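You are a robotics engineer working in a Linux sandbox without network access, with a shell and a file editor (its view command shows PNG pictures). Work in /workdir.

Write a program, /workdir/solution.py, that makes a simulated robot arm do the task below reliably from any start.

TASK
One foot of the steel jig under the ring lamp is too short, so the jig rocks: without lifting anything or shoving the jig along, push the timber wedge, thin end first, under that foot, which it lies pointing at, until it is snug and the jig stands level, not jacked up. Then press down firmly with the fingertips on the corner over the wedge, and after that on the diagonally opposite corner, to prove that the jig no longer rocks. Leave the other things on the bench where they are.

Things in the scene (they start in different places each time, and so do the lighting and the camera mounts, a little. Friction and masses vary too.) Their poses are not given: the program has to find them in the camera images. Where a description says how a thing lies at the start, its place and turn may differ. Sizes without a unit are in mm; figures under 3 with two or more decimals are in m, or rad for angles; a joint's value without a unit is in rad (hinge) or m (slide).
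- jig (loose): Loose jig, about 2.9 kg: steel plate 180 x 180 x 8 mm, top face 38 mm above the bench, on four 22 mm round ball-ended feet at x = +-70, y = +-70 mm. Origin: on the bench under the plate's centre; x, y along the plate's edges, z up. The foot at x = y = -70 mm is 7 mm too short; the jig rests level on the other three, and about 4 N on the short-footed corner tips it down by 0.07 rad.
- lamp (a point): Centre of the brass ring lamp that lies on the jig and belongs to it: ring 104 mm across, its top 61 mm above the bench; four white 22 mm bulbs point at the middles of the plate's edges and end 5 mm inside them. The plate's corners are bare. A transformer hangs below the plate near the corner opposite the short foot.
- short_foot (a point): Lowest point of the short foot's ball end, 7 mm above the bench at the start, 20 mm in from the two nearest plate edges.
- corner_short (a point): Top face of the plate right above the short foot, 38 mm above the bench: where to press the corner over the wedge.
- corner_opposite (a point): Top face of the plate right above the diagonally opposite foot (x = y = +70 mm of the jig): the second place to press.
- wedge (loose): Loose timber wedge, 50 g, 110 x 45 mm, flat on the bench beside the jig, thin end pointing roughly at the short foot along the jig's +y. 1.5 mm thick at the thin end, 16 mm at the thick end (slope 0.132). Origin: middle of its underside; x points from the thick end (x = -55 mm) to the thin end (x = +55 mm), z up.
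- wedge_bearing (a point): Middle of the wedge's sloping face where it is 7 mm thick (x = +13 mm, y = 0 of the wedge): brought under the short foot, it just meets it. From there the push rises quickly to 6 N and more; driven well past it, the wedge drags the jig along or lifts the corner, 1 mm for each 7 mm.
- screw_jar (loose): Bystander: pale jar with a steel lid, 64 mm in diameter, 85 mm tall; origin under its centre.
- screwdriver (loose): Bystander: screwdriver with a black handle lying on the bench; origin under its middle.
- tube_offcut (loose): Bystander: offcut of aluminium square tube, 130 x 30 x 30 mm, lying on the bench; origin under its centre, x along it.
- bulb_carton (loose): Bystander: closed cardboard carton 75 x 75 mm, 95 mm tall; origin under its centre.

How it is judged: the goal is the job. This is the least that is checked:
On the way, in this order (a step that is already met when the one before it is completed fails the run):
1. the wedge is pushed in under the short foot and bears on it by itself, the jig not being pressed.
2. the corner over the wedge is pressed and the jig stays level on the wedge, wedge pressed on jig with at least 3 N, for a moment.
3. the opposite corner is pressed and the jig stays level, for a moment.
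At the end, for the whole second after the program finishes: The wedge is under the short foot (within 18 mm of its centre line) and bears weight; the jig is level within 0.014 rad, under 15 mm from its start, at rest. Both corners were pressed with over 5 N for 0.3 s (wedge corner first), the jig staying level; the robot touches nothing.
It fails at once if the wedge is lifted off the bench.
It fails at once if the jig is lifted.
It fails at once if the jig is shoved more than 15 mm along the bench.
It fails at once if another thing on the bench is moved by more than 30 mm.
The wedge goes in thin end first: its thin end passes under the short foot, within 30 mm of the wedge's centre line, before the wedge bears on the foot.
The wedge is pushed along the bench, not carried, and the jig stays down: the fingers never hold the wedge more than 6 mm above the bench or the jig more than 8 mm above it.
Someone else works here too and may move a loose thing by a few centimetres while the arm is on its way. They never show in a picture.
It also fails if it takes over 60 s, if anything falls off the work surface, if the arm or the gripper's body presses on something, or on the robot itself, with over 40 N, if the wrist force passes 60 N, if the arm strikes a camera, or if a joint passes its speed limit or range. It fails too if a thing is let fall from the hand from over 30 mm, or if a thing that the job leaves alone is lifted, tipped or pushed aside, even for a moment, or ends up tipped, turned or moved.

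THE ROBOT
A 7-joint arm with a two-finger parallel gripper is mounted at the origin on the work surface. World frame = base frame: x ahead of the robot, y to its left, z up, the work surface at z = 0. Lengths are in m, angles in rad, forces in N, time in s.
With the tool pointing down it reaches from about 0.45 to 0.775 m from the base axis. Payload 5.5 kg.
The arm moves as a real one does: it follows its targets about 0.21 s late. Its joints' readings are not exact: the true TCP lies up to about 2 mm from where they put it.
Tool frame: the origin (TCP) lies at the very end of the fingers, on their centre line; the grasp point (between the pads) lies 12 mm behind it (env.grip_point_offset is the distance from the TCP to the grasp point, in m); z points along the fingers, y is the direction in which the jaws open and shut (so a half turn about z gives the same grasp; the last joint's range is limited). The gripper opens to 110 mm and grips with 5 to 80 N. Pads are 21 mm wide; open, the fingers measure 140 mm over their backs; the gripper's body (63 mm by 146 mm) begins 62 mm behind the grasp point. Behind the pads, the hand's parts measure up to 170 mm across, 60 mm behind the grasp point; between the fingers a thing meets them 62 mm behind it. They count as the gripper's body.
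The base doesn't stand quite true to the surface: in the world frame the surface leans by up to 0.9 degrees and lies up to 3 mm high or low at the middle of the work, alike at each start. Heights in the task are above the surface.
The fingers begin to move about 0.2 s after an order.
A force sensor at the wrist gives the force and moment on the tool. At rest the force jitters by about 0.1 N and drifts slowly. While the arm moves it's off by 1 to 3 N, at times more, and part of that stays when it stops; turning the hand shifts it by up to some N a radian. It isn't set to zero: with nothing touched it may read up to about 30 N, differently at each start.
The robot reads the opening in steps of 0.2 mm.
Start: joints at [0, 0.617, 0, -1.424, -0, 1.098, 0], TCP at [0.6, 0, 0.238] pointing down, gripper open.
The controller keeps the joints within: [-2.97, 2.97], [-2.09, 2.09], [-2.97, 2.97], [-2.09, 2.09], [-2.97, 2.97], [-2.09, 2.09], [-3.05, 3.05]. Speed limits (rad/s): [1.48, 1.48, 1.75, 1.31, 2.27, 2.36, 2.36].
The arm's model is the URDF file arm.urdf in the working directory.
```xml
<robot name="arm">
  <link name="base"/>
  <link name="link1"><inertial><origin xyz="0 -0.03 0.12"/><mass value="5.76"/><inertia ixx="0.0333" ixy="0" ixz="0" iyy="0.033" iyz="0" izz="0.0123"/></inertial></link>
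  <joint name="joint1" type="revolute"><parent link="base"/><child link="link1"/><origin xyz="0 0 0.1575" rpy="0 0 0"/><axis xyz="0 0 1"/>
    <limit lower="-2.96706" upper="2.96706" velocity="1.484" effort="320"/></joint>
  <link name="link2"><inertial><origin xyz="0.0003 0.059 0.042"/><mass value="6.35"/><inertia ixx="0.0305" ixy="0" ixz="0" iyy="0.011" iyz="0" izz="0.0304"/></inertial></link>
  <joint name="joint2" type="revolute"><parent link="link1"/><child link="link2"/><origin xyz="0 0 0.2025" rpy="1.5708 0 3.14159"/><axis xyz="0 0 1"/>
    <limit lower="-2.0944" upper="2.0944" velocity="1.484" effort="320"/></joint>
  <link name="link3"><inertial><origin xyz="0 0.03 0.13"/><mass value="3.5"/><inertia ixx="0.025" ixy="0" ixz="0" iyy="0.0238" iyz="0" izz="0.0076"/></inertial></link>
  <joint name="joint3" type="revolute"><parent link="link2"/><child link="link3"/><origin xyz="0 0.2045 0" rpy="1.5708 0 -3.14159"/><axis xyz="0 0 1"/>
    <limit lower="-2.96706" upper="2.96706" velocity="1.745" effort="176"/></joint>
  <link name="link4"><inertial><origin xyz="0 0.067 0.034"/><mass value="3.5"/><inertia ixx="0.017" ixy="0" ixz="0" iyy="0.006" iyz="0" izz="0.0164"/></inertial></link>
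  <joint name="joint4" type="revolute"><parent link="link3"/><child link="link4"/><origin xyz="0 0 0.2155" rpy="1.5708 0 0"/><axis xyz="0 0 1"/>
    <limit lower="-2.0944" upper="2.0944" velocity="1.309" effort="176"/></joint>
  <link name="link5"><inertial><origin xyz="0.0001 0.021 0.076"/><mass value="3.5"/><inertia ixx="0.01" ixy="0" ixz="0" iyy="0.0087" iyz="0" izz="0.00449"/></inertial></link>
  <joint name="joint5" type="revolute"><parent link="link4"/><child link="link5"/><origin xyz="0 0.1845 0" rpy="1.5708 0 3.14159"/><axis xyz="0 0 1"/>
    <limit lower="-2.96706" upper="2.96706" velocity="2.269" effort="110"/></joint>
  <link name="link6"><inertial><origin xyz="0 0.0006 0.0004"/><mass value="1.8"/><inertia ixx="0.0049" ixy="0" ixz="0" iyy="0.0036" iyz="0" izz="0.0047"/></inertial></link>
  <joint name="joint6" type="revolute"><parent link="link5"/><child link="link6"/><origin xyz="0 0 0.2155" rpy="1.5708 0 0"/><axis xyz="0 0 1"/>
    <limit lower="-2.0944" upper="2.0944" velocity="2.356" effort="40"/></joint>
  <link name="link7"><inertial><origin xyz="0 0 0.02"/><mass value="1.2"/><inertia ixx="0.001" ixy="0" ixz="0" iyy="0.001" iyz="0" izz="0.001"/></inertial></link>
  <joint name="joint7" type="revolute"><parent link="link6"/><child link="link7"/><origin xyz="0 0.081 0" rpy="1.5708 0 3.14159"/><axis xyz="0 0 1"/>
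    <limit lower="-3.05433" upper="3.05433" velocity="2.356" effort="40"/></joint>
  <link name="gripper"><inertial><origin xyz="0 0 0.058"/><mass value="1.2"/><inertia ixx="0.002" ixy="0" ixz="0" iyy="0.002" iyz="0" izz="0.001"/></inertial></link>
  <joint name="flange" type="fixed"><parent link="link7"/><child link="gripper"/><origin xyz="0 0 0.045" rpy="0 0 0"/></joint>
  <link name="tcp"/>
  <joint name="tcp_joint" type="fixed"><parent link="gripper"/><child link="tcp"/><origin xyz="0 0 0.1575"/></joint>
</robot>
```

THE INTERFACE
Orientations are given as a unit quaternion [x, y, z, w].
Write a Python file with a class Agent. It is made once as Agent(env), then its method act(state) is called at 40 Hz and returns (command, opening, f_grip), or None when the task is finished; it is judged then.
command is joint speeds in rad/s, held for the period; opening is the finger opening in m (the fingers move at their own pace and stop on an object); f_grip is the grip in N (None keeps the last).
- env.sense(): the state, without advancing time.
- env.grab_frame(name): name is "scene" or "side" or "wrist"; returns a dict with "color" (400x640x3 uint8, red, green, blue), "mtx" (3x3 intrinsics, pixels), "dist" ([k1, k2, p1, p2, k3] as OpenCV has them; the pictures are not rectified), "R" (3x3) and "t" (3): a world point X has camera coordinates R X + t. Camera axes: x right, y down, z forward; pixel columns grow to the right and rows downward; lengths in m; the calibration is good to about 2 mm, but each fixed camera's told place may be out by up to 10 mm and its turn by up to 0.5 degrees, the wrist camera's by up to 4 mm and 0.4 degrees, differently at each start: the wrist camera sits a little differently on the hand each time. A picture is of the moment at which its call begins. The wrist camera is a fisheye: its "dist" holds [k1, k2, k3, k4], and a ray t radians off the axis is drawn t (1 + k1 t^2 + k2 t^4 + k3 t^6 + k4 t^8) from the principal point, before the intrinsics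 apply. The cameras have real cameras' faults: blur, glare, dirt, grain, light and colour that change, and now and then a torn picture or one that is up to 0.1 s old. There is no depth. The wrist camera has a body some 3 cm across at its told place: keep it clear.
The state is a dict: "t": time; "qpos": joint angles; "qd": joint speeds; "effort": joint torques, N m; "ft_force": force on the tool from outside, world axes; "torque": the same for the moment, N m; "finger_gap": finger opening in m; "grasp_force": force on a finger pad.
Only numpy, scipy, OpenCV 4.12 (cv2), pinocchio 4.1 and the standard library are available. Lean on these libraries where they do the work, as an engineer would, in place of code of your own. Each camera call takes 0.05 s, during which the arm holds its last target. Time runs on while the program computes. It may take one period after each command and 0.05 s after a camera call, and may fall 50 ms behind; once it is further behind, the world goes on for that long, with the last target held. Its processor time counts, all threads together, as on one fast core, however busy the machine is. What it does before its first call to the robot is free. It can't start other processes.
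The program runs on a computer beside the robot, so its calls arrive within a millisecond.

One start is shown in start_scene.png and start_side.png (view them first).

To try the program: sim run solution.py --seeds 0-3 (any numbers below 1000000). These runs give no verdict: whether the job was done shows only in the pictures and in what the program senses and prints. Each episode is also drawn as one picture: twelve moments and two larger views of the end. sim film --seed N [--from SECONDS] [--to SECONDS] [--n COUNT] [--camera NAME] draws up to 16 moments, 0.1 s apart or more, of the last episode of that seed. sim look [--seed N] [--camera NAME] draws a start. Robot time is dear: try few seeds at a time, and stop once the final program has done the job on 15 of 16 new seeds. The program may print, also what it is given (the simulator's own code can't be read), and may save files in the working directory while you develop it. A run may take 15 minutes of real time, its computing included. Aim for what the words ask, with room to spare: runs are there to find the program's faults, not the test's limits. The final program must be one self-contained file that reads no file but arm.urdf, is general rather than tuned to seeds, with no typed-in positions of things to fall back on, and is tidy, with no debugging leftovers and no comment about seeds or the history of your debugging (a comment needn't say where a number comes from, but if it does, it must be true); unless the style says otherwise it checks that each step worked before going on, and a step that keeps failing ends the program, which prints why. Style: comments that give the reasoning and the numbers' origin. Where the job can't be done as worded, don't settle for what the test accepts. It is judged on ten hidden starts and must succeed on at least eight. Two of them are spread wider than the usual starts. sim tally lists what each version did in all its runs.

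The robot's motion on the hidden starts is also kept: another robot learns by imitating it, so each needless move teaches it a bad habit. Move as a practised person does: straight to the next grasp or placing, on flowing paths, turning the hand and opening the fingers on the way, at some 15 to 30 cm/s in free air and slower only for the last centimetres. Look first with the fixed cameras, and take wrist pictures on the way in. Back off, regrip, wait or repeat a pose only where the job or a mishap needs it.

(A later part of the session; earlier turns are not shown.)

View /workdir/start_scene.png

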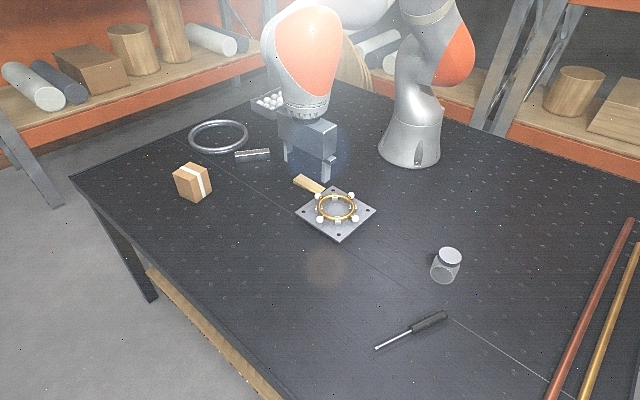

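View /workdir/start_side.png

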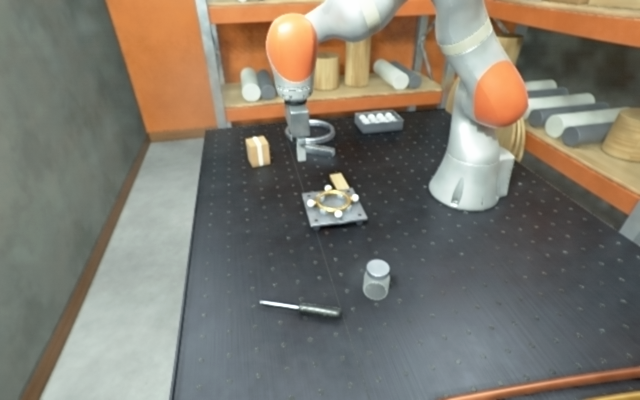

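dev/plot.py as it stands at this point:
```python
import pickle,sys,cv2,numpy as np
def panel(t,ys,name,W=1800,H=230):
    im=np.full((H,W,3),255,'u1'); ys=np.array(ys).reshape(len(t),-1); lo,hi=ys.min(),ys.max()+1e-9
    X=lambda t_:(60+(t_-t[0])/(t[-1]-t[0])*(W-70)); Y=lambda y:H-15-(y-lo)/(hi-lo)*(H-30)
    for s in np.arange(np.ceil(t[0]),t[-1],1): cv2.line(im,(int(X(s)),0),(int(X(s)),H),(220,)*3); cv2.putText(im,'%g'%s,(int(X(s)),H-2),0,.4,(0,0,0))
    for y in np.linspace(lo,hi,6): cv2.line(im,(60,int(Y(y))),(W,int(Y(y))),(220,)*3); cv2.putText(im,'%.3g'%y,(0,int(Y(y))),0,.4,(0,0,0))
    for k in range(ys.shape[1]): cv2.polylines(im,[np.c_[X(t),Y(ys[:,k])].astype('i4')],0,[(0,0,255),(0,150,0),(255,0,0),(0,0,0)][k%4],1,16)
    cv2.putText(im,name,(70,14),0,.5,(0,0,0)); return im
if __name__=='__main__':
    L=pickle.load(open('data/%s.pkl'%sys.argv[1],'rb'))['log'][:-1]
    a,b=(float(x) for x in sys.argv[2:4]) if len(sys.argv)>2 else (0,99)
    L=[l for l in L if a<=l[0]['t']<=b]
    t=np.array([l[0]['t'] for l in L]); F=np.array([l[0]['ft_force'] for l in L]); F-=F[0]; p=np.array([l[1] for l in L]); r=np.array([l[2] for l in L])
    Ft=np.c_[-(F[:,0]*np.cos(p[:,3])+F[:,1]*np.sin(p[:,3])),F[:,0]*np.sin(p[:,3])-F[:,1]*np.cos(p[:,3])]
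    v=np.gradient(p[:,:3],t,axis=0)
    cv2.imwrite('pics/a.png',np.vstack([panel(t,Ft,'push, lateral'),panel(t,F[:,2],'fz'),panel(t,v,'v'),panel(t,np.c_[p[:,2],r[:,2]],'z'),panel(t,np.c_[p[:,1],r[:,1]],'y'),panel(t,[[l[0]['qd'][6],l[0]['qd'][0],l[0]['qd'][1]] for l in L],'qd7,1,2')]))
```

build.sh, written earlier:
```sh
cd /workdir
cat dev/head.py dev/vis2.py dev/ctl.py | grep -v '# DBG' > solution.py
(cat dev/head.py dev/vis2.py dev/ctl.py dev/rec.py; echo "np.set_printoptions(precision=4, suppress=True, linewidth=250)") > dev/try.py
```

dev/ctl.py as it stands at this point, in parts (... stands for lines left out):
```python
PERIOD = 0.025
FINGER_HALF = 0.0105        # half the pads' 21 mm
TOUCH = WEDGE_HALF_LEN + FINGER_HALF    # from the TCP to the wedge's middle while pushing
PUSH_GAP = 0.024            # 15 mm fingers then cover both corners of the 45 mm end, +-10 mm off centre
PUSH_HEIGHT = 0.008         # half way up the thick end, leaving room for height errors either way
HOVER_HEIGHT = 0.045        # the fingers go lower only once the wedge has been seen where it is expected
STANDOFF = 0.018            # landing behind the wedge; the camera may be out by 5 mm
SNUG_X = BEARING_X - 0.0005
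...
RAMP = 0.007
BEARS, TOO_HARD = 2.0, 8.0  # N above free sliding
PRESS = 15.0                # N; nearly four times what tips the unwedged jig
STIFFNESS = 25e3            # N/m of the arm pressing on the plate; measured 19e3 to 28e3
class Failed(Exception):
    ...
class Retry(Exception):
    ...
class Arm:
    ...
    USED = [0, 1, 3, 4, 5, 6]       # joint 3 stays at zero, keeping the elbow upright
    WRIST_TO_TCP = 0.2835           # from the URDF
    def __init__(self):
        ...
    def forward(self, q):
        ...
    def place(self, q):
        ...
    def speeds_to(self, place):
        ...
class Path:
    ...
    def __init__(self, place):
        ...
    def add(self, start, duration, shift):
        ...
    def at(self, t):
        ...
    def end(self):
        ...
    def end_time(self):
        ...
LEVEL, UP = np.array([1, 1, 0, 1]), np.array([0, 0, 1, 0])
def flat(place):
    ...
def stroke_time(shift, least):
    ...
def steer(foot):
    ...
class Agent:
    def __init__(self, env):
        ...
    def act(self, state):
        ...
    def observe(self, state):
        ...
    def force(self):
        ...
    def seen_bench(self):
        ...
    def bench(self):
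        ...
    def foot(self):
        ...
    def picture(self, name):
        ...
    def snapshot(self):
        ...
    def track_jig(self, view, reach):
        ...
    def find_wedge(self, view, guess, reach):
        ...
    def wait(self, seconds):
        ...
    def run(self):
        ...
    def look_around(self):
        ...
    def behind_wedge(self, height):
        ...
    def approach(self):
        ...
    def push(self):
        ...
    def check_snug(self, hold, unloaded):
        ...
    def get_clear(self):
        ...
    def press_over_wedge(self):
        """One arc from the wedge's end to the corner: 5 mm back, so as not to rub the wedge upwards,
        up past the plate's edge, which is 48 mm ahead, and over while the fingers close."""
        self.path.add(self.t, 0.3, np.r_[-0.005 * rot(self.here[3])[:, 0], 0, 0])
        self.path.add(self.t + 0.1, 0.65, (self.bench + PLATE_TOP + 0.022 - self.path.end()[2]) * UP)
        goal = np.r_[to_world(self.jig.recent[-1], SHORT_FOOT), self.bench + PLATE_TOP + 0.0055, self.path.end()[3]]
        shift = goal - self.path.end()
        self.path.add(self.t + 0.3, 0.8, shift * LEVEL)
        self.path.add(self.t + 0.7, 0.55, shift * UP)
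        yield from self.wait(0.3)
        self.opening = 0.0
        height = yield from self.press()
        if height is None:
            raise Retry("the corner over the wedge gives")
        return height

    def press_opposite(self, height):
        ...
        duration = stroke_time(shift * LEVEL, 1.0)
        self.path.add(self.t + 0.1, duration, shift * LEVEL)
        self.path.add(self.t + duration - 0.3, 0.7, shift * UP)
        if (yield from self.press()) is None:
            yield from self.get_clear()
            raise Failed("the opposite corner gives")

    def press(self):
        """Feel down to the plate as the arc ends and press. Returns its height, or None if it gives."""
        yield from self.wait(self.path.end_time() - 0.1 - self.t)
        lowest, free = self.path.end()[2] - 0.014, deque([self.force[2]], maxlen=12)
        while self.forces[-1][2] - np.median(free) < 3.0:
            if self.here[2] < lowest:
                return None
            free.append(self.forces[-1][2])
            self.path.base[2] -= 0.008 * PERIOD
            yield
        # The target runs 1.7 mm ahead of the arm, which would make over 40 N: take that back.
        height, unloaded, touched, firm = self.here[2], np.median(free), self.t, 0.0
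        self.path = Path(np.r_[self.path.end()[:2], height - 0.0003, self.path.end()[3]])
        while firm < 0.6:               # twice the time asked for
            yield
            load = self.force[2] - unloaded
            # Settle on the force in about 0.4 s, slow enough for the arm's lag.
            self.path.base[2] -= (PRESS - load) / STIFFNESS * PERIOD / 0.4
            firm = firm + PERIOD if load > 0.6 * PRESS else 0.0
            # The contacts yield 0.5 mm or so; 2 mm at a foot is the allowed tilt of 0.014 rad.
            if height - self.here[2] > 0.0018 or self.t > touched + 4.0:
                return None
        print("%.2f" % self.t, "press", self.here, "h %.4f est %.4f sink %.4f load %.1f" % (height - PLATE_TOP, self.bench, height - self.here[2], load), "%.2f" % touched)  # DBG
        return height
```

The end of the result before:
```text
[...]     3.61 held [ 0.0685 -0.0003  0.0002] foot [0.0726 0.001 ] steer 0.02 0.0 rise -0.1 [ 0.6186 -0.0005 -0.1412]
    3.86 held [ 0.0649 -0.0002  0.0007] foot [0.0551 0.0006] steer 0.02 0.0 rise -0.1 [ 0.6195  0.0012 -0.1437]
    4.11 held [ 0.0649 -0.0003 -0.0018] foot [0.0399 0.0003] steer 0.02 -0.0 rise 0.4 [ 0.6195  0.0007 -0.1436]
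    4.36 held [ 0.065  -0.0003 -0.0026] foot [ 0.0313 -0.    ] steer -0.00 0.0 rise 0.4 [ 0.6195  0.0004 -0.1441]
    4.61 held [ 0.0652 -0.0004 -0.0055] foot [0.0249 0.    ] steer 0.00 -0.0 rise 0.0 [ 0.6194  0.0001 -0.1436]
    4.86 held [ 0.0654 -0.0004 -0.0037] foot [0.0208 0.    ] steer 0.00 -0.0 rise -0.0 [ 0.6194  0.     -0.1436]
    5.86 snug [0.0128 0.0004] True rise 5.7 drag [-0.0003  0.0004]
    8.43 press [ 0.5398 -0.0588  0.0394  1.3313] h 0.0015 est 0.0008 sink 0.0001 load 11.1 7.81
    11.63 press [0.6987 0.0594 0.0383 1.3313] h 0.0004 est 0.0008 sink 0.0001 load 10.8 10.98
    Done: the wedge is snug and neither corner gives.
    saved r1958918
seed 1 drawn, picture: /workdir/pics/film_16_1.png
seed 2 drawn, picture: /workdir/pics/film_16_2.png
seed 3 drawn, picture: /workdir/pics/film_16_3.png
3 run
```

```bash
cd /workdir; python dev/plot.py r1962632
```

View /workdir/pics/a.png

View /workdir/pics/film_16_1.png

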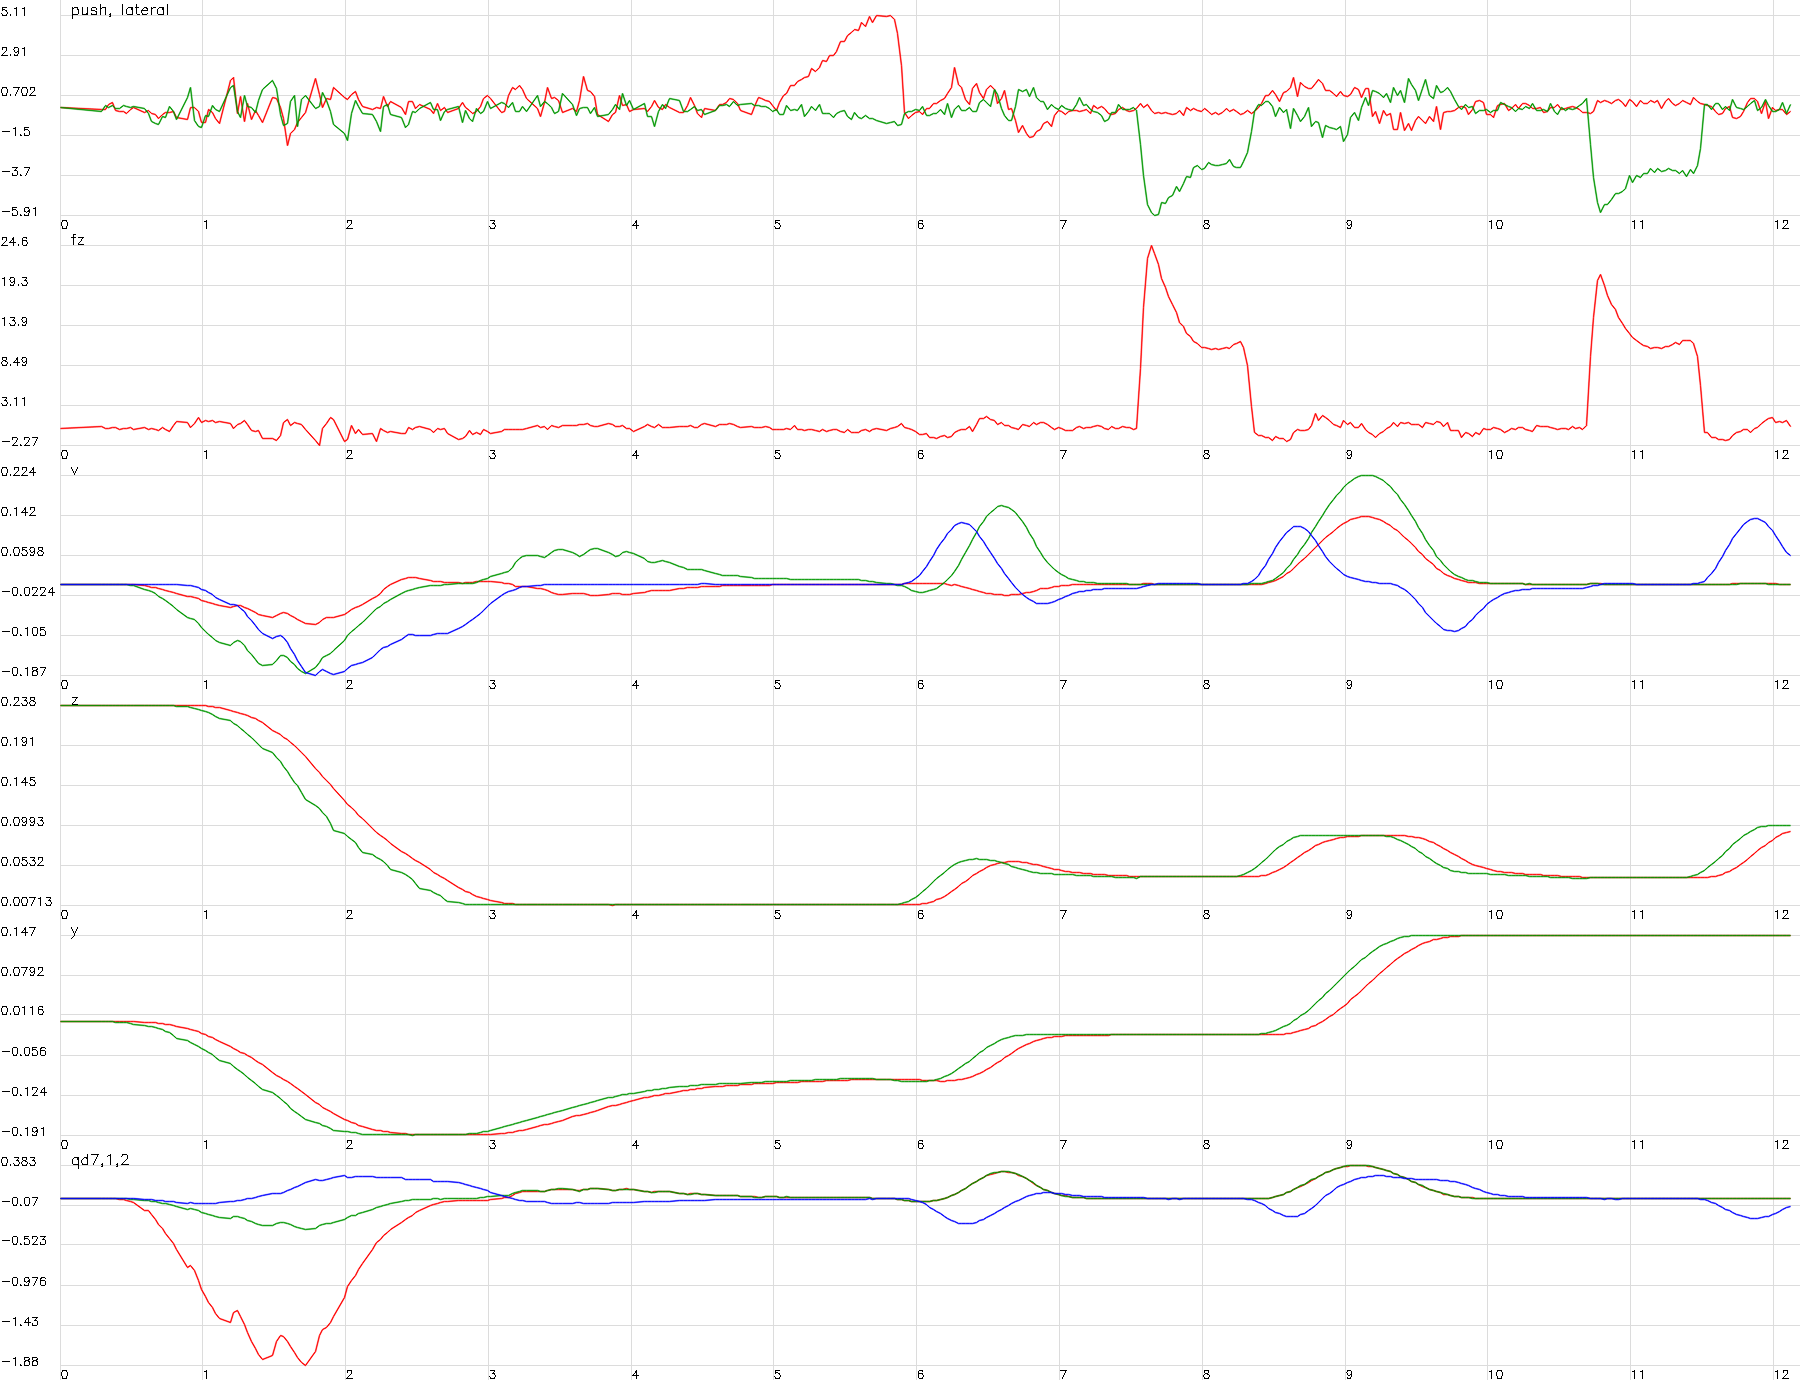

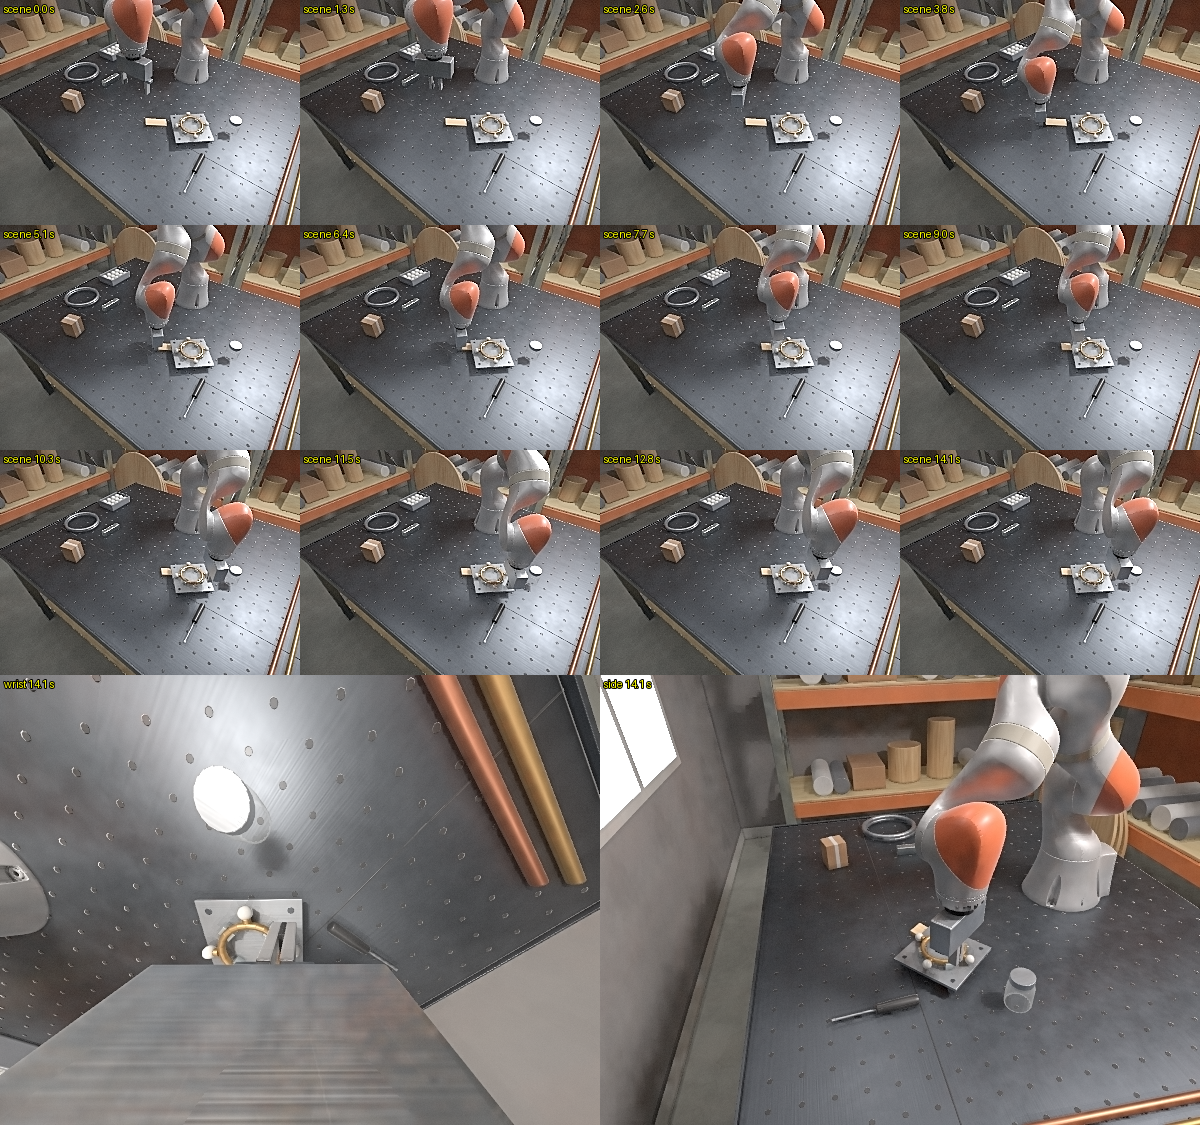

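```bash
cd /workdir; python - <<'E'
s=open('dev/ctl.py').read()
a=s.index('    def press(self):')
s=s[:a]+'''    def feel_down(self):
        """Go down at 8 mm/s until the plate is felt. Returns its height and the sensor's zero, or None."""
        lowest, free = self.path.end()[2] - 0.016, deque([self.force[2]], maxlen=12)
        while self.here[2] > lowest:
            height, zero = self.here[2], np.median(free)
            if self.forces[-1][2] - zero > 3.0:
                # The target runs 1.7 mm ahead of the arm, which would make over 40 N: take most back.
                self.path = Path(self.path.end())
                self.path.base[2] = height - 0.8 * PRESS / STIFFNESS
                yield from self.wait(0.25)
                if self.force[2] - zero > 2.0:      # otherwise it was only a jolt of the sensor
                    return height, zero
            free.append(self.forces[-1][2])
            self.path.base[2] -= 0.008 * PERIOD
            yield
        return None

    def press(self):
        """Feel for the plate as the arc ends, and press. Returns its height, or None if it gives."""
        yield from self.wait(self.path.end_time() - 0.1 - self.t)
        touch = yield from self.feel_down()
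        if touch is None:
            return None
        (height, zero), deadline, firm = touch, self.t + 4.0, 0.0
        while firm < 0.5:               # 0.3 s is asked for
            load = self.force[2] - zero
            # Settle on the force in about 0.4 s, slow enough for the arm's lag.
            self.path.base[2] -= (PRESS - load) / STIFFNESS * PERIOD / 0.4
            firm = firm + PERIOD if load > 0.6 * PRESS else 0.0
            # A wedged corner yields about 0.2 mm; 2 mm at a foot is the allowed tilt of 0.014 rad.
            if height - self.here[2] > 0.0015 or self.t > deadline:
                return None
            yield
        print("%.2f" % self.t, "press", self.here, "h %.4f est %.4f sink %.4f load %.1f" % (height - PLATE_TOP, self.bench, height - self.here[2], load))  # DBG
        return height
'''
s=s.replace("PLATE_TOP + 0.0055","PLATE_TOP + 0.007")
open('dev/ctl.py','w').write(s)
E
sh dev/build.sh; sim run dev/try.py --seeds 4-10 > log1.txt; cut -c1-150 log1.txt
```

```text
seed 4: ran (14.1 s, 0.07 s of it while the program computed)
  peaks (forces smoothed over 0.04 s; joint_speed as a share of its limit): {'wrist_N': 27.04, 'joint_speed': 0.64}
  printed:
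    0.55 [ 0.5996 -0.0007  0.2375  0.0044] jig [ 0.5782  0.0037 -0.1898] True w [ 0.4776 -0.1455  1.2586] True -0.0019 [0.0968 0.0068]
    0.85 [ 0.5925 -0.0116  0.2375  0.0676] jig [ 0.578   0.0039 -0.1918] True w [ 0.4785 -0.1464  1.3007] True -0.0037 [0.0962 0.0076]
    1.15 [ 0.5724 -0.0432  0.2341  0.2479] jig [ 0.5774  0.0036 -0.19  ] True w [ 0.4777 -0.1452  1.2875] True -0.0036 [0.0951 0.0086]
    1.45 [ 0.5412 -0.0926  0.2165  0.5294] jig [ 0.5763  0.0033 -0.1868] True w [ 0.4771 -0.1435  1.2644] True -0.0036 [0.0945 0.0091]
    1.75 [ 0.5064 -0.1477  0.1812  0.8435] jig [ 0.5739  0.0032 -0.1771] True w [ 0.4772 -0.144   1.2834] True -0.0036 [0.0927 0.0093]
    2.05 [ 0.4769 -0.1936  0.1348  1.1069] jig [ 0.5722  0.0036 -0.1742] True w [ 0.4764 -0.1452  1.2982] True -0.0037 [0.0914 0.0108]
    2.25 [ 0.4637 -0.2124  0.1042  1.2146] jig [ 0.5722  0.0045 -0.1776] True w [ 0.4762 -0.145   1.3057] True -0.0037 [0.0926 0.0107]
    2.45 [ 0.4565 -0.2211  0.0784  1.2653] jig [ 0.5734  0.0054 -0.1853] True w [ 0.4763 -0.1448  1.306 ] True -0.0037 [0.0936 0.0102]
    2.65 [ 0.4541 -0.2236  0.0595  1.2808] jig [ 0.5744  0.006  -0.1885] True w [ 0.4764 -0.1445  1.3031] True -0.0037 [0.095  0.0098]
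    2.85 [ 0.454  -0.2246  0.0435  1.2918] jig [ 0.5744  0.006  -0.1885] True w [ 0.4763 -0.1443  1.3023] True -0.0037 [0.0946 0.0101]
    3.05 [ 0.4544 -0.2254  0.0259  1.3021] jig [ 0.5744  0.006  -0.1885] True w [ 0.4762 -0.1443  1.3014] True -0.0037 [0.0945 0.0101]
    3.75 held [0.0683 0.0005 0.0051] foot [0.0752 0.0071] steer 0.14 0.0 rise 0.3 [ 0.5744  0.006  -0.1885]
    4.00 held [0.0683 0.0005 0.0052] foot [0.0577 0.0046] steer 0.14 0.0 rise 0.7 [ 0.5752  0.0075 -0.1903]
    4.25 held [0.0653 0.0005 0.0052] foot [0.0401 0.0016] steer 0.11 -0.0 rise 0.1 [ 0.5754  0.007  -0.1921]
    4.50 held [0.0655 0.0005 0.0056] foot [0.031  0.0006] steer 0.04 -0.0 rise -0.0 [ 0.5756  0.0068 -0.1925]
    4.75 held [0.0656 0.0005 0.0052] foot [0.0265 0.0003] steer 0.02 -0.0 rise 0.1 [ 0.5756  0.0066 -0.1924]
    5.00 held [0.0658 0.0004 0.0037] foot [0.0219 0.    ] steer 0.00 -0.0 rise 0.0 [ 0.5757  0.0065 -0.1926]
    6.10 snug [0.0129 0.0004] True rise 4.8 drag [-0.0002  0.0003]
    8.70 press [ 0.4933 -0.0484  0.0396  1.3057] h 0.0017 est -0.0014 sink 0.0001 load 14.9
    12.00 press [0.6578 0.0619 0.0385 1.3057] h 0.0006 est -0.0014 sink 0.0001 load 13.3
    Done: the wedge is snug and neither corner gives.
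    saved r1912549
seed 5: ran (13.82 s, 0.09 s of it while the program computed)
  peaks (forces smoothed over 0.04 s; joint_speed as a share of its limit): {'wrist_N': 22.71, 'joint_speed': 0.65}
  printed:
    0.57 [ 0.5995 -0.0008  0.2375  0.0055] jig [ 0.6033  0.0371 -0.227 ] True w [ 0.4868 -0.1056  1.1872] False -0.0015 [ 0.0995 -0.0031]
    0.87 [ 0.5911 -0.0122  0.2374  0.083 ] jig [ 0.6032  0.0374 -0.2292] True w [ 0.4877 -0.1059  1.232 ] True -0.0029 [ 0.0962 -0.0005]
    1.17 [ 0.5681 -0.0443  0.2316  0.2958] jig [ 0.6027  0.0372 -0.224 ] True w [ 0.4866 -0.1043  1.1904] True -0.0030 [0.096  0.0034]
    1.47 [ 0.5335 -0.0911  0.2069  0.6052] jig [ 0.6014  0.0375 -0.2157] True w [ 0.4877 -0.1018  1.198 ] True -0.0029 [0.0942 0.0033]
    1.77 [ 0.4965 -0.1379  0.1626  0.9086] jig [ 0.5988  0.0386 -0.2079] True w [ 0.4867 -0.1044  1.2268] True -0.0024 [0.0937 0.0031]
    1.97 [ 0.4763 -0.1615  0.1282  1.0566] jig [ 0.5975  0.0394 -0.2083] True w [ 0.4866 -0.1032  1.2329] True -0.0019 [0.0925 0.0022]
    2.17 [ 0.4634 -0.1757  0.096   1.1454] jig [ 0.5981  0.0408 -0.2114] True w [ 0.4863 -0.1029  1.2382] True -0.0019 [0.093  0.0024]
    2.37 [ 0.4587 -0.1811  0.0701  1.1947] jig [ 0.5993  0.0415 -0.2201] True w [ 0.4863 -0.1025  1.2377] True -0.0019 [0.0944 0.0023]
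    2.57 [ 0.4586 -0.1819  0.0483  1.2194] jig [ 0.5999  0.0419 -0.2206] True w [ 0.4861 -0.1022  1.2348] True -0.0019 [0.0956 0.0019]
    2.77 [ 0.4587 -0.1819  0.0275  1.2255] jig [ 0.5999  0.0419 -0.2206] True w [ 0.4859 -0.1022  1.2338] True -0.0019 [0.0954 0.0019]
    3.49 held [ 0.0707  0.0007 -0.0021] foot [0.0743 0.0019] steer 0.04 0.0 rise 0.3 [ 0.5999  0.0419 -0.2206]
    3.74 held [ 0.068   0.0007 -0.0025] foot [0.0568 0.0012] steer 0.04 0.0 rise -0.1 [ 0.601   0.0433 -0.2261]
    3.99 held [ 0.068   0.0007 -0.0035] foot [0.0394 0.0006] steer 0.04 -0.0 rise 0.1 [ 0.601   0.0427 -0.2262]
    4.24 held [ 0.0683  0.0007 -0.0027] foot [0.0306 0.0002] steer 0.01 -0.0 rise 0.0 [ 0.6008  0.0424 -0.2261]
    4.49 held [ 0.0684  0.0006 -0.0045] foot [0.0244 0.0001] steer 0.01 -0.0 rise -0.1 [ 0.6008  0.0423 -0.2268]
    4.74 held [ 0.0685  0.0006 -0.0052] foot [0.0204 0.0001] steer 0.01 -0.0 rise -0.1 [ 0.6008  0.0421 -0.2276]
    5.72 snug [0.0129 0.0005] True rise 5.8 drag [-0.0002  0.    ]
    8.42 press [ 0.5167 -0.0102  0.0394  1.2267] h 0.0016 est -0.0006 sink 0.0002 load 14.5
    11.72 press [0.6848 0.0946 0.0384 1.2268] h 0.0005 est -0.0006 sink 0.0002 load 12.5
    Done: the wedge is snug and neither corner gives.
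    saved r1941076
seed 6: ran (13.74 s, 0.09 s of it while the program computed)
  peaks (forces smoothed over 0.04 s; joint_speed as a share of its limit): {'wrist_N': 26.65, 'joint_speed': 0.81}
  printed:
    0.57 [ 0.5995 -0.0009  0.2375  0.0082] jig [ 0.5714  0.0674 -0.012 ] True w [ 0.5055 -0.0917  1.4627] True 0.0011 [0.0922 0.0145]
    0.87 [ 0.5921 -0.0141  0.2372  0.1194] jig [ 0.5714  0.0674 -0.013 ] True w [ 0.5071 -0.0913  1.5113] True 0.0021 [0.0891 0.0145]
    1.17 [ 0.5727 -0.0494  0.2281  0.4139] jig [ 0.5708  0.0666 -0.0076] True w [ 0.5062 -0.091   1.4664] True 0.0024 [0.0885 0.015 ]
    1.47 [ 0.5465 -0.0967  0.1974  0.8086] jig [ 0.5687  0.0661 -0.0031] True w [ 0.5068 -0.0911  1.4832] True 0.0021 [0.0873 0.0142]
    1.67 [ 0.528  -0.1286  0.1643  1.0764] jig [0.5672 0.0661 0.0058] True w [ 0.5075 -0.0921  1.5132] True 0.0021 [0.0864 0.016 ]
    1.87 [ 0.5118 -0.1544  0.1252  1.2933] jig [0.5666 0.0664 0.0067] True w [ 0.5076 -0.0911  1.5171] True 0.0021 [0.0861 0.0148]
    2.07 [ 0.5023 -0.1685  0.0902  1.4152] jig [0.5671 0.0677 0.0035] True w [ 0.5077 -0.0903  1.5269] True 0.0021 [0.0864 0.0147]
    2.27 [ 0.5007 -0.1734  0.0594  1.4748] jig [ 0.5689  0.0688 -0.0058] True w [ 0.5079 -0.0901  1.5223] True 0.0021 [0.0871 0.0146]
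    2.47 [ 0.5022 -0.1743  0.0323  1.5042] jig [ 0.5689  0.0688 -0.0058] True w [ 0.5079 -0.0899  1.5183] True 0.0021 [0.0869 0.0148]
    3.17 held [ 0.068  -0.0013 -0.0018] foot [0.0678 0.0107] steer 0.25 0.0 rise -0.2 [ 0.5689  0.0688 -0.0058]
    3.42 held [ 0.0648 -0.001   0.0027] foot [0.0503 0.0064] steer 0.25 -0.0 rise -0.1 [ 0.5701  0.0708 -0.0117]
    3.67 held [ 0.0648 -0.001   0.0026] foot [0.0373 0.0027] steer 0.18 -0.0 rise 0.2 [ 0.5703  0.0703 -0.0129]
    3.92 held [ 0.065  -0.001   0.0022] foot [0.0301 0.001 ] steer 0.06 -0.0 rise -0.3 [ 0.5705  0.07   -0.0132]
    4.19 held [ 0.0652 -0.0011  0.0004] foot [0.0238 0.0005] steer 0.03 -0.0 rise -0.1 [ 0.5706  0.07   -0.0127]
    4.44 held [ 0.0654 -0.0012 -0.0009] foot [0.0201 0.0003] steer 0.02 -0.0 rise -0.0 [ 0.5706  0.0698 -0.0116]
    5.39 snug [0.013  0.0006] True rise 5.0 drag [-0.0002  0.0003]
    8.37 press [0.4995 0.0011 0.0395 1.5132] h 0.0016 est 0.0016 sink 0.0001 load 15.0
    11.64 press [0.6415 0.1391 0.0386 1.5132] h 0.0008 est 0.0016 sink 0.0002 load 12.8
    Done: the wedge is snug and neither corner gives.
    saved r1933796
seed 7: ran (13.33 s, 0.08 s of it while the program computed)
  peaks (forces smoothed over 0.04 s; joint_speed as a share of its limit): {'wrist_N': 25.6, 'joint_speed': 0.8}
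  printed:
    0.56 [ 0.5992 -0.0007  0.2375  0.0105] jig [ 0.5999  0.1232 -0.2023] True w [ 0.4956 -0.0126  1.448 ] True -0.0001 [ 0.0862 -0.014 ]
    0.86 [ 0.588  -0.0099  0.2368  0.1484] jig [ 0.5996  0.1232 -0.2035] True w [ 0.4956 -0.0119  1.4473] True -0.0002 [ 0.0833 -0.0112]
    1.16 [ 0.5599 -0.0335  0.2223  0.4961] jig [ 0.5984  0.1225 -0.198 ] True w [ 0.4953 -0.0123  1.4432] True -0.0001 [ 0.083  -0.0112]
    1.46 [ 0.5258 -0.0626  0.1804  0.931 ] jig [ 0.5944  0.1229 -0.1862] True w [ 0.4942 -0.0132  1.4508] True -0.0002 [ 0.0823 -0.0106]
    1.66 [ 0.5052 -0.0798  0.1396  1.1967] jig [ 0.5938  0.1225 -0.177 ] True w [ 0.4938 -0.013   1.4493] True -0.0001 [ 0.0814 -0.0086]
    1.86 [ 0.4922 -0.0905  0.0991  1.3652] jig [ 0.5946  0.1232 -0.1877] True w [ 0.4936 -0.0127  1.4527] True -0.0001 [ 0.0818 -0.0091]
    2.06 [ 0.4872 -0.0946  0.0633  1.4309] jig [ 0.5946  0.1232 -0.1877] True w [ 0.4935 -0.0124  1.4483] True -0.0001 [ 0.0815 -0.0092]
    2.26 [ 0.4859 -0.0954  0.0328  1.4452] jig [ 0.5946  0.1232 -0.1877] True w [ 0.4934 -0.0121  1.4452] True -0.0001 [ 0.0812 -0.0093]
    2.98 held [0.0677 0.0032 0.003 ] foot [ 0.0594 -0.0058] steer -0.17 -0.0 rise 0.2 [ 0.5946  0.1232 -0.1877]
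    3.23 held [ 0.0401  0.0039 -0.0129] foot [ 0.0427 -0.003 ] steer -0.17 0.0 rise 0.4 [ 0.5976  0.1249 -0.2034]
    3.48 held [0.0647 0.0033 0.0043] foot [ 0.0319 -0.0014] steer -0.10 0.0 rise -0.3 [ 0.5975  0.1247 -0.2019]
    3.73 held [0.0648 0.0033 0.0047] foot [ 0.0271 -0.0028] steer -0.18 0.0 rise 0.1 [ 0.5975  0.1245 -0.2002]
    3.98 held [0.0654 0.0031 0.0039] foot [ 0.0228 -0.002 ] steer -0.13 0.0 rise 0.4 [ 0.5974  0.1244 -0.1998]
    4.23 held [0.0655 0.0031 0.0038] foot [ 0.0196 -0.0018] steer 0.00 0.0 rise 0.2 [ 0.5975  0.1244 -0.1996]
    5.08 snug [ 0.0132 -0.0007] True rise 3.6 drag [-0.0003  0.0004]
    7.96 press [0.5146 0.0701 0.0394 1.448 ] h 0.0015 est 0.0007 sink 0.0001 load 15.1
    11.23 press [0.68   0.1792 0.0384 1.448 ] h 0.0006 est 0.0007 sink 0.0002 load 11.7
    Done: the wedge is snug and neither corner gives.
    saved r1906217
seed 8: ran (14.27 s, 0.07 s of it while the program computed)
  peaks (forces smoothed over 0.04 s; joint_speed as a share of its limit): {'wrist_N': 19.59, 'joint_speed': 0.79}
  printed:
    0.54 [ 0.6001 -0.0004  0.2375  0.0061] jig [0.5886 0.1271 0.4218] True w [ 0.5982 -0.0505  1.9529] False -0.0006 [0.0948 0.0066]
    0.84 [ 0.6012 -0.0065  0.2375  0.095 ] jig [0.5886 0.1271 0.4206] True w [ 0.598  -0.0507  1.948 ] True -0.0009 [0.0957 0.0101]
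    1.14 [ 0.6044 -0.0243  0.2346  0.3497] jig [0.5882 0.1268 0.4214] True w [ 0.5978 -0.0507  1.947 ] True -0.0010 [0.0957 0.0101]
    1.44 [ 0.61   -0.0516  0.2186  0.75  ] jig [0.5875 0.1257 0.4279] True w [ 0.5973 -0.0509  1.9456] True -0.0009 [0.0956 0.0105]
    1.74 [ 0.6169 -0.0817  0.1861  1.2064] jig [0.5852 0.1245 0.4358] True w [ 0.5974 -0.0516  1.948 ] True -0.0010 [0.0943 0.0107]
    2.04 [ 0.6236 -0.1081  0.1402  1.6204] jig [0.5843 0.1234 0.4434] True w [ 0.5974 -0.0519  1.9572] True -0.0011 [0.0943 0.0122]
    2.24 [ 0.6266 -0.1197  0.1094  1.8052] jig [0.5851 0.1237 0.4366] True w [ 0.5975 -0.0519  1.9652] True -0.0011 [0.0939 0.0117]
    2.44 [ 0.6282 -0.1258  0.0828  1.905 ] jig [0.5859 0.1246 0.4305] True w [ 0.5976 -0.0518  1.9661] True -0.0011 [0.0941 0.011 ]
    2.64 [ 0.6287 -0.1278  0.0625  1.9396] jig [0.5866 0.1251 0.4271] True w [ 0.5976 -0.0518  1.9619] True -0.0011 [0.0949 0.0104]
    2.84 [ 0.6289 -0.1282  0.0453  1.9467] jig [0.5868 0.1252 0.4267] True w [ 0.5974 -0.0517  1.9603] True -0.0011 [0.0952 0.0102]
    3.04 [ 0.6289 -0.1283  0.027   1.9478] jig [0.5868 0.1252 0.4267] True w [ 0.5973 -0.0517  1.9597] True -0.0011 [0.0951 0.0102]
    3.77 held [ 0.0672  0.0002 -0.0024] foot [0.0724 0.0079] steer 0.17 0.0 rise 0.3 [0.5868 0.1252 0.4267]
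    4.02 held [ 0.0635  0.0003 -0.0009] foot [0.0549 0.005 ] steer 0.17 -0.0 rise -0.2 [0.5861 0.1266 0.4231]
    4.27 held [ 0.0635  0.0003 -0.0025] foot [0.0394 0.0027] steer 0.18 -0.0 rise -0.0 [0.5864 0.1265 0.4195]
    4.52 held [ 0.0638  0.0002 -0.0048] foot [0.0319 0.0013] steer 0.09 -0.0 rise 0.5 [0.5865 0.1264 0.4196]
    4.77 held [ 0.0638  0.0002 -0.0031] foot [0.0254 0.001 ] steer 0.07 -0.0 rise 0.1 [0.5866 0.1263 0.4186]
    5.02 held [ 0.064   0.0001 -0.008 ] foot [0.0211 0.0008] steer 0.05 -0.0 rise 0.1 [0.5867 0.1262 0.4186]
    6.07 snug [0.0127 0.0015] True rise 3.8 drag [-0.0008  0.0006]
    8.94 press [0.5503 0.0345 0.0393 1.948 ] h 0.0015 est 0.0006 sink 0.0002 load 14.1
    12.17 press [0.6222 0.2187 0.0387 1.948 ] h 0.0008 est 0.0006 sink 0.0001 load 13.5
    Done: the wedge is snug and neither corner gives.
    saved r1919903
seed 9: ran (14.51 s, 0.08 s of it while the program computed)
  peaks (forces smoothed over 0.04 s; joint_speed as a share of its limit): {'wrist_N': 19.37, 'joint_speed': 0.8}
  printed:
    0.56 [ 0.6002 -0.0003  0.2375  0.0045] jig [0.6173 0.0312 0.5844] False w [ 0.6463 -0.1332  2.253 ] False -0.0003 [ 0.0847 -0.0079]
    0.86 [ 0.6031 -0.0058  0.2375  0.072 ] jig [0.6175 0.0312 0.5846] True w [ 0.6463 -0.1333  2.245 ] True -0.0002 [ 0.083  -0.0047]
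    1.16 [ 0.6121 -0.0227  0.2367  0.2767] jig [0.6177 0.0314 0.5845] True w [ 0.6463 -0.133   2.2455] True -0.0001 [ 0.0829 -0.0042]
    1.46 [ 0.6274 -0.0519  0.2292  0.6239] jig [0.6178 0.0319 0.5829] True w [ 0.6465 -0.1328  2.2419] True 0.0000 [ 0.0828 -0.0043]
    1.76 [ 0.6465 -0.0892  0.21    1.054 ] jig [0.6173 0.0321 0.5865] True w [ 0.6457 -0.1317  2.2353] True -0.0001 [ 0.083  -0.0042]
    2.06 [ 0.6667 -0.1299  0.1783  1.5102] jig [0.6159 0.0316 0.5959] True w [ 0.6456 -0.1308  2.2436] True -0.0000 [ 0.0819 -0.0037]
    2.36 [ 0.6838 -0.1653  0.1386  1.8997] jig [0.6147 0.0318 0.5972] True w [ 0.645  -0.1303  2.2505] True -0.0000 [ 0.0812 -0.0029]
    2.66 [ 0.6943 -0.1878  0.1     2.1431] jig [0.6144 0.0323 0.5923] True w [ 0.6447 -0.1302  2.2585] True -0.0001 [ 0.0812 -0.0028]
    2.86 [ 0.6975 -0.1949  0.0785  2.2196] jig [0.6147 0.0328 0.5913] True w [ 0.6445 -0.13    2.259 ] True -0.0001 [ 0.0816 -0.0037]
    3.06 [ 0.6981 -0.1963  0.0619  2.2455] jig [0.6152 0.0334 0.5871] True w [ 0.6444 -0.1298  2.2551] True -0.0001 [ 0.0817 -0.0039]
    3.26 [ 0.6978 -0.1956  0.0461  2.2498] jig [0.6153 0.0339 0.5857] True w [ 0.6443 -0.1297  2.2538] True -0.0001 [ 0.0821 -0.0041]
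    3.46 [ 0.6976 -0.1954  0.0277  2.2504] jig [0.6152 0.0335 0.5884] True w [ 0.6443 -0.1298  2.2542] True -0.0001 [ 0.0821 -0.0041]
    4.18 held [0.0679 0.0004 0.0017] foot [ 0.0612 -0.0024] steer -0.07 -0.0 rise -0.2 [0.6149 0.0347 0.5798]
    4.43 held [0.0655 0.0005 0.0021] foot [ 0.0445 -0.0014] steer -0.07 0.0 rise -0.1 [0.6152 0.0349 0.5776]
    4.68 held [0.0657 0.0005 0.0023] foot [ 0.0334 -0.0009] steer -0.06 0.0 rise 0.2 [0.6154 0.0348 0.5785]
    4.93 held [0.0658 0.0005 0.0027] foot [ 0.0261 -0.0006] steer -0.04 0.0 rise -0.2 [0.6154 0.0347 0.5801]
    5.18 held [0.0658 0.0005 0.0031] foot [ 0.0217 -0.0005] steer -0.04 0.0 rise -0.0 [0.6155 0.0347 0.579 ]
    6.28 snug [ 0.0129 -0.0003] True rise 4.7 drag [-0.0002  0.0001]
    9.18 press [ 0.5949 -0.0621  0.039   2.2505] h 0.0011 est 0.0005 sink 0.0002 load 14.0
    12.41 press [0.6357 0.1316 0.0386 2.2505] h 0.0007 est 0.0005 sink 0.0001 load 14.0
    Done: the wedge is snug and neither corner gives.
    saved r1924390
seed 10: ran (14.08 s, 0.18 s of it while the program computed)
  peaks (forces smoothed over 0.04 s; joint_speed as a share of its limit): {'wrist_N': 25.21, 'joint_speed': 0.8}
  printed:
    0.66 [ 0.5997 -0.0005  0.2375  0.0068] jig [0.5311 0.1197 0.1889] True w [ 0.4917 -0.0627  1.779 ] True -0.0009 [ 0.1025 -0.0112]
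    0.96 [ 0.5952 -0.0079  0.2374  0.104 ] jig [0.5309 0.1195 0.1868] True w [ 0.4937 -0.0625  1.8561] True -0.0014 [ 0.1015 -0.0087]
    1.26 [ 0.5827 -0.0289  0.2332  0.3762] jig [0.5302 0.1184 0.1872] True w [ 0.4902 -0.0623  1.7724] True -0.0012 [ 0.1015 -0.0045]
    1.56 [ 0.564  -0.0607  0.2137  0.7835] jig [0.5285 0.1169 0.1918] True w [ 0.4896 -0.0622  1.796 ] True -0.0014 [ 0.0999 -0.0067]
    1.86 [ 0.5419 -0.0967  0.1753  1.229 ] jig [0.5285 0.1169 0.1918] False w [ 0.4907 -0.0659  1.8443] True -0.0014 [ 0.0999 -0.0067]
    2.16 [ 0.5221 -0.1266  0.1256  1.5801] jig [0.5242 0.1123 0.2126] False w [ 0.4908 -0.0673  1.8437] True -0.0014 [ 0.1018 -0.0102]
    2.36 [ 0.514  -0.1381  0.0949  1.7113] jig [0.5257 0.1132 0.1983] True w [ 0.4914 -0.0676  1.8447] True -0.0014 [ 0.0998 -0.0073]
    2.56 [ 0.5119 -0.1437  0.0702  1.7892] jig [0.5272 0.1141 0.1936] True w [ 0.4919 -0.0676  1.8454] True -0.0014 [ 0.1002 -0.0068]
    2.76 [ 0.5129 -0.1459  0.0489  1.8309] jig [0.5281 0.1143 0.1928] True w [ 0.4921 -0.0676  1.8405] True -0.0014 [ 0.1011 -0.0077]
    2.96 [ 0.5132 -0.1463  0.0279  1.8415] jig [0.5281 0.1143 0.1928] True w [ 0.4921 -0.0676  1.8404] True -0.0014 [ 0.1012 -0.0071]
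    3.66 held [ 0.0654 -0.0004  0.0025] foot [ 0.0792 -0.0055] steer -0.10 -0.0 rise 0.2 [0.5281 0.1143 0.1928]
    3.91 held [ 0.0652 -0.0004  0.0021] foot [ 0.0617 -0.0037] steer -0.10 -0.0 rise 0.4 [0.5292 0.1164 0.1823]
    4.18 held [ 0.0629 -0.0003  0.0032] foot [ 0.0433 -0.0026] steer -0.14 0.0 rise -0.3 [0.5291 0.1157 0.184 ]
    4.43 held [ 0.0631 -0.0003  0.0041] foot [ 0.0332 -0.0016] steer -0.11 0.0 rise 0.5 [0.5294 0.1155 0.1848]
    4.68 held [ 0.0631 -0.0002  0.0057] foot [ 0.0273 -0.001 ] steer -0.07 0.0 rise 0.0 [0.5295 0.1153 0.1859]
    4.93 held [ 0.0632 -0.0002  0.0052] foot [ 0.0223 -0.0009] steer -0.06 0.0 rise -0.1 [0.5295 0.1152 0.1864]
    6.06 snug [ 0.0135 -0.0009] True rise 3.7 drag [-0.0004  0.0002]
    8.71 press [0.4732 0.0337 0.0397 1.8437] h 0.0018 est -0.0008 sink 0.0001 load 14.7
    11.98 press [0.5854 0.197  0.0389 1.8437] h 0.0010 est -0.0008 sink 0.0001 load 14.3
    Done: the wedge is snug and neither corner gives.
    saved r1963000
seed 4 drawn, picture: /workdir/pics/film_23_4.png
seed 5 drawn, picture: /workdir/pics/film_23_5.png
seed 6 drawn, picture: /workdir/pics/film_23_6.png
seed 7 drawn, picture: /workdir/pics/film_23_7.png
seed 8 drawn, picture: /workdir/pics/film_23_8.png
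seed 9 drawn, picture: /workdir/pics/film_23_9.png
seed 10 drawn, picture: /workdir/pics/film_23_10.png
7 run
```

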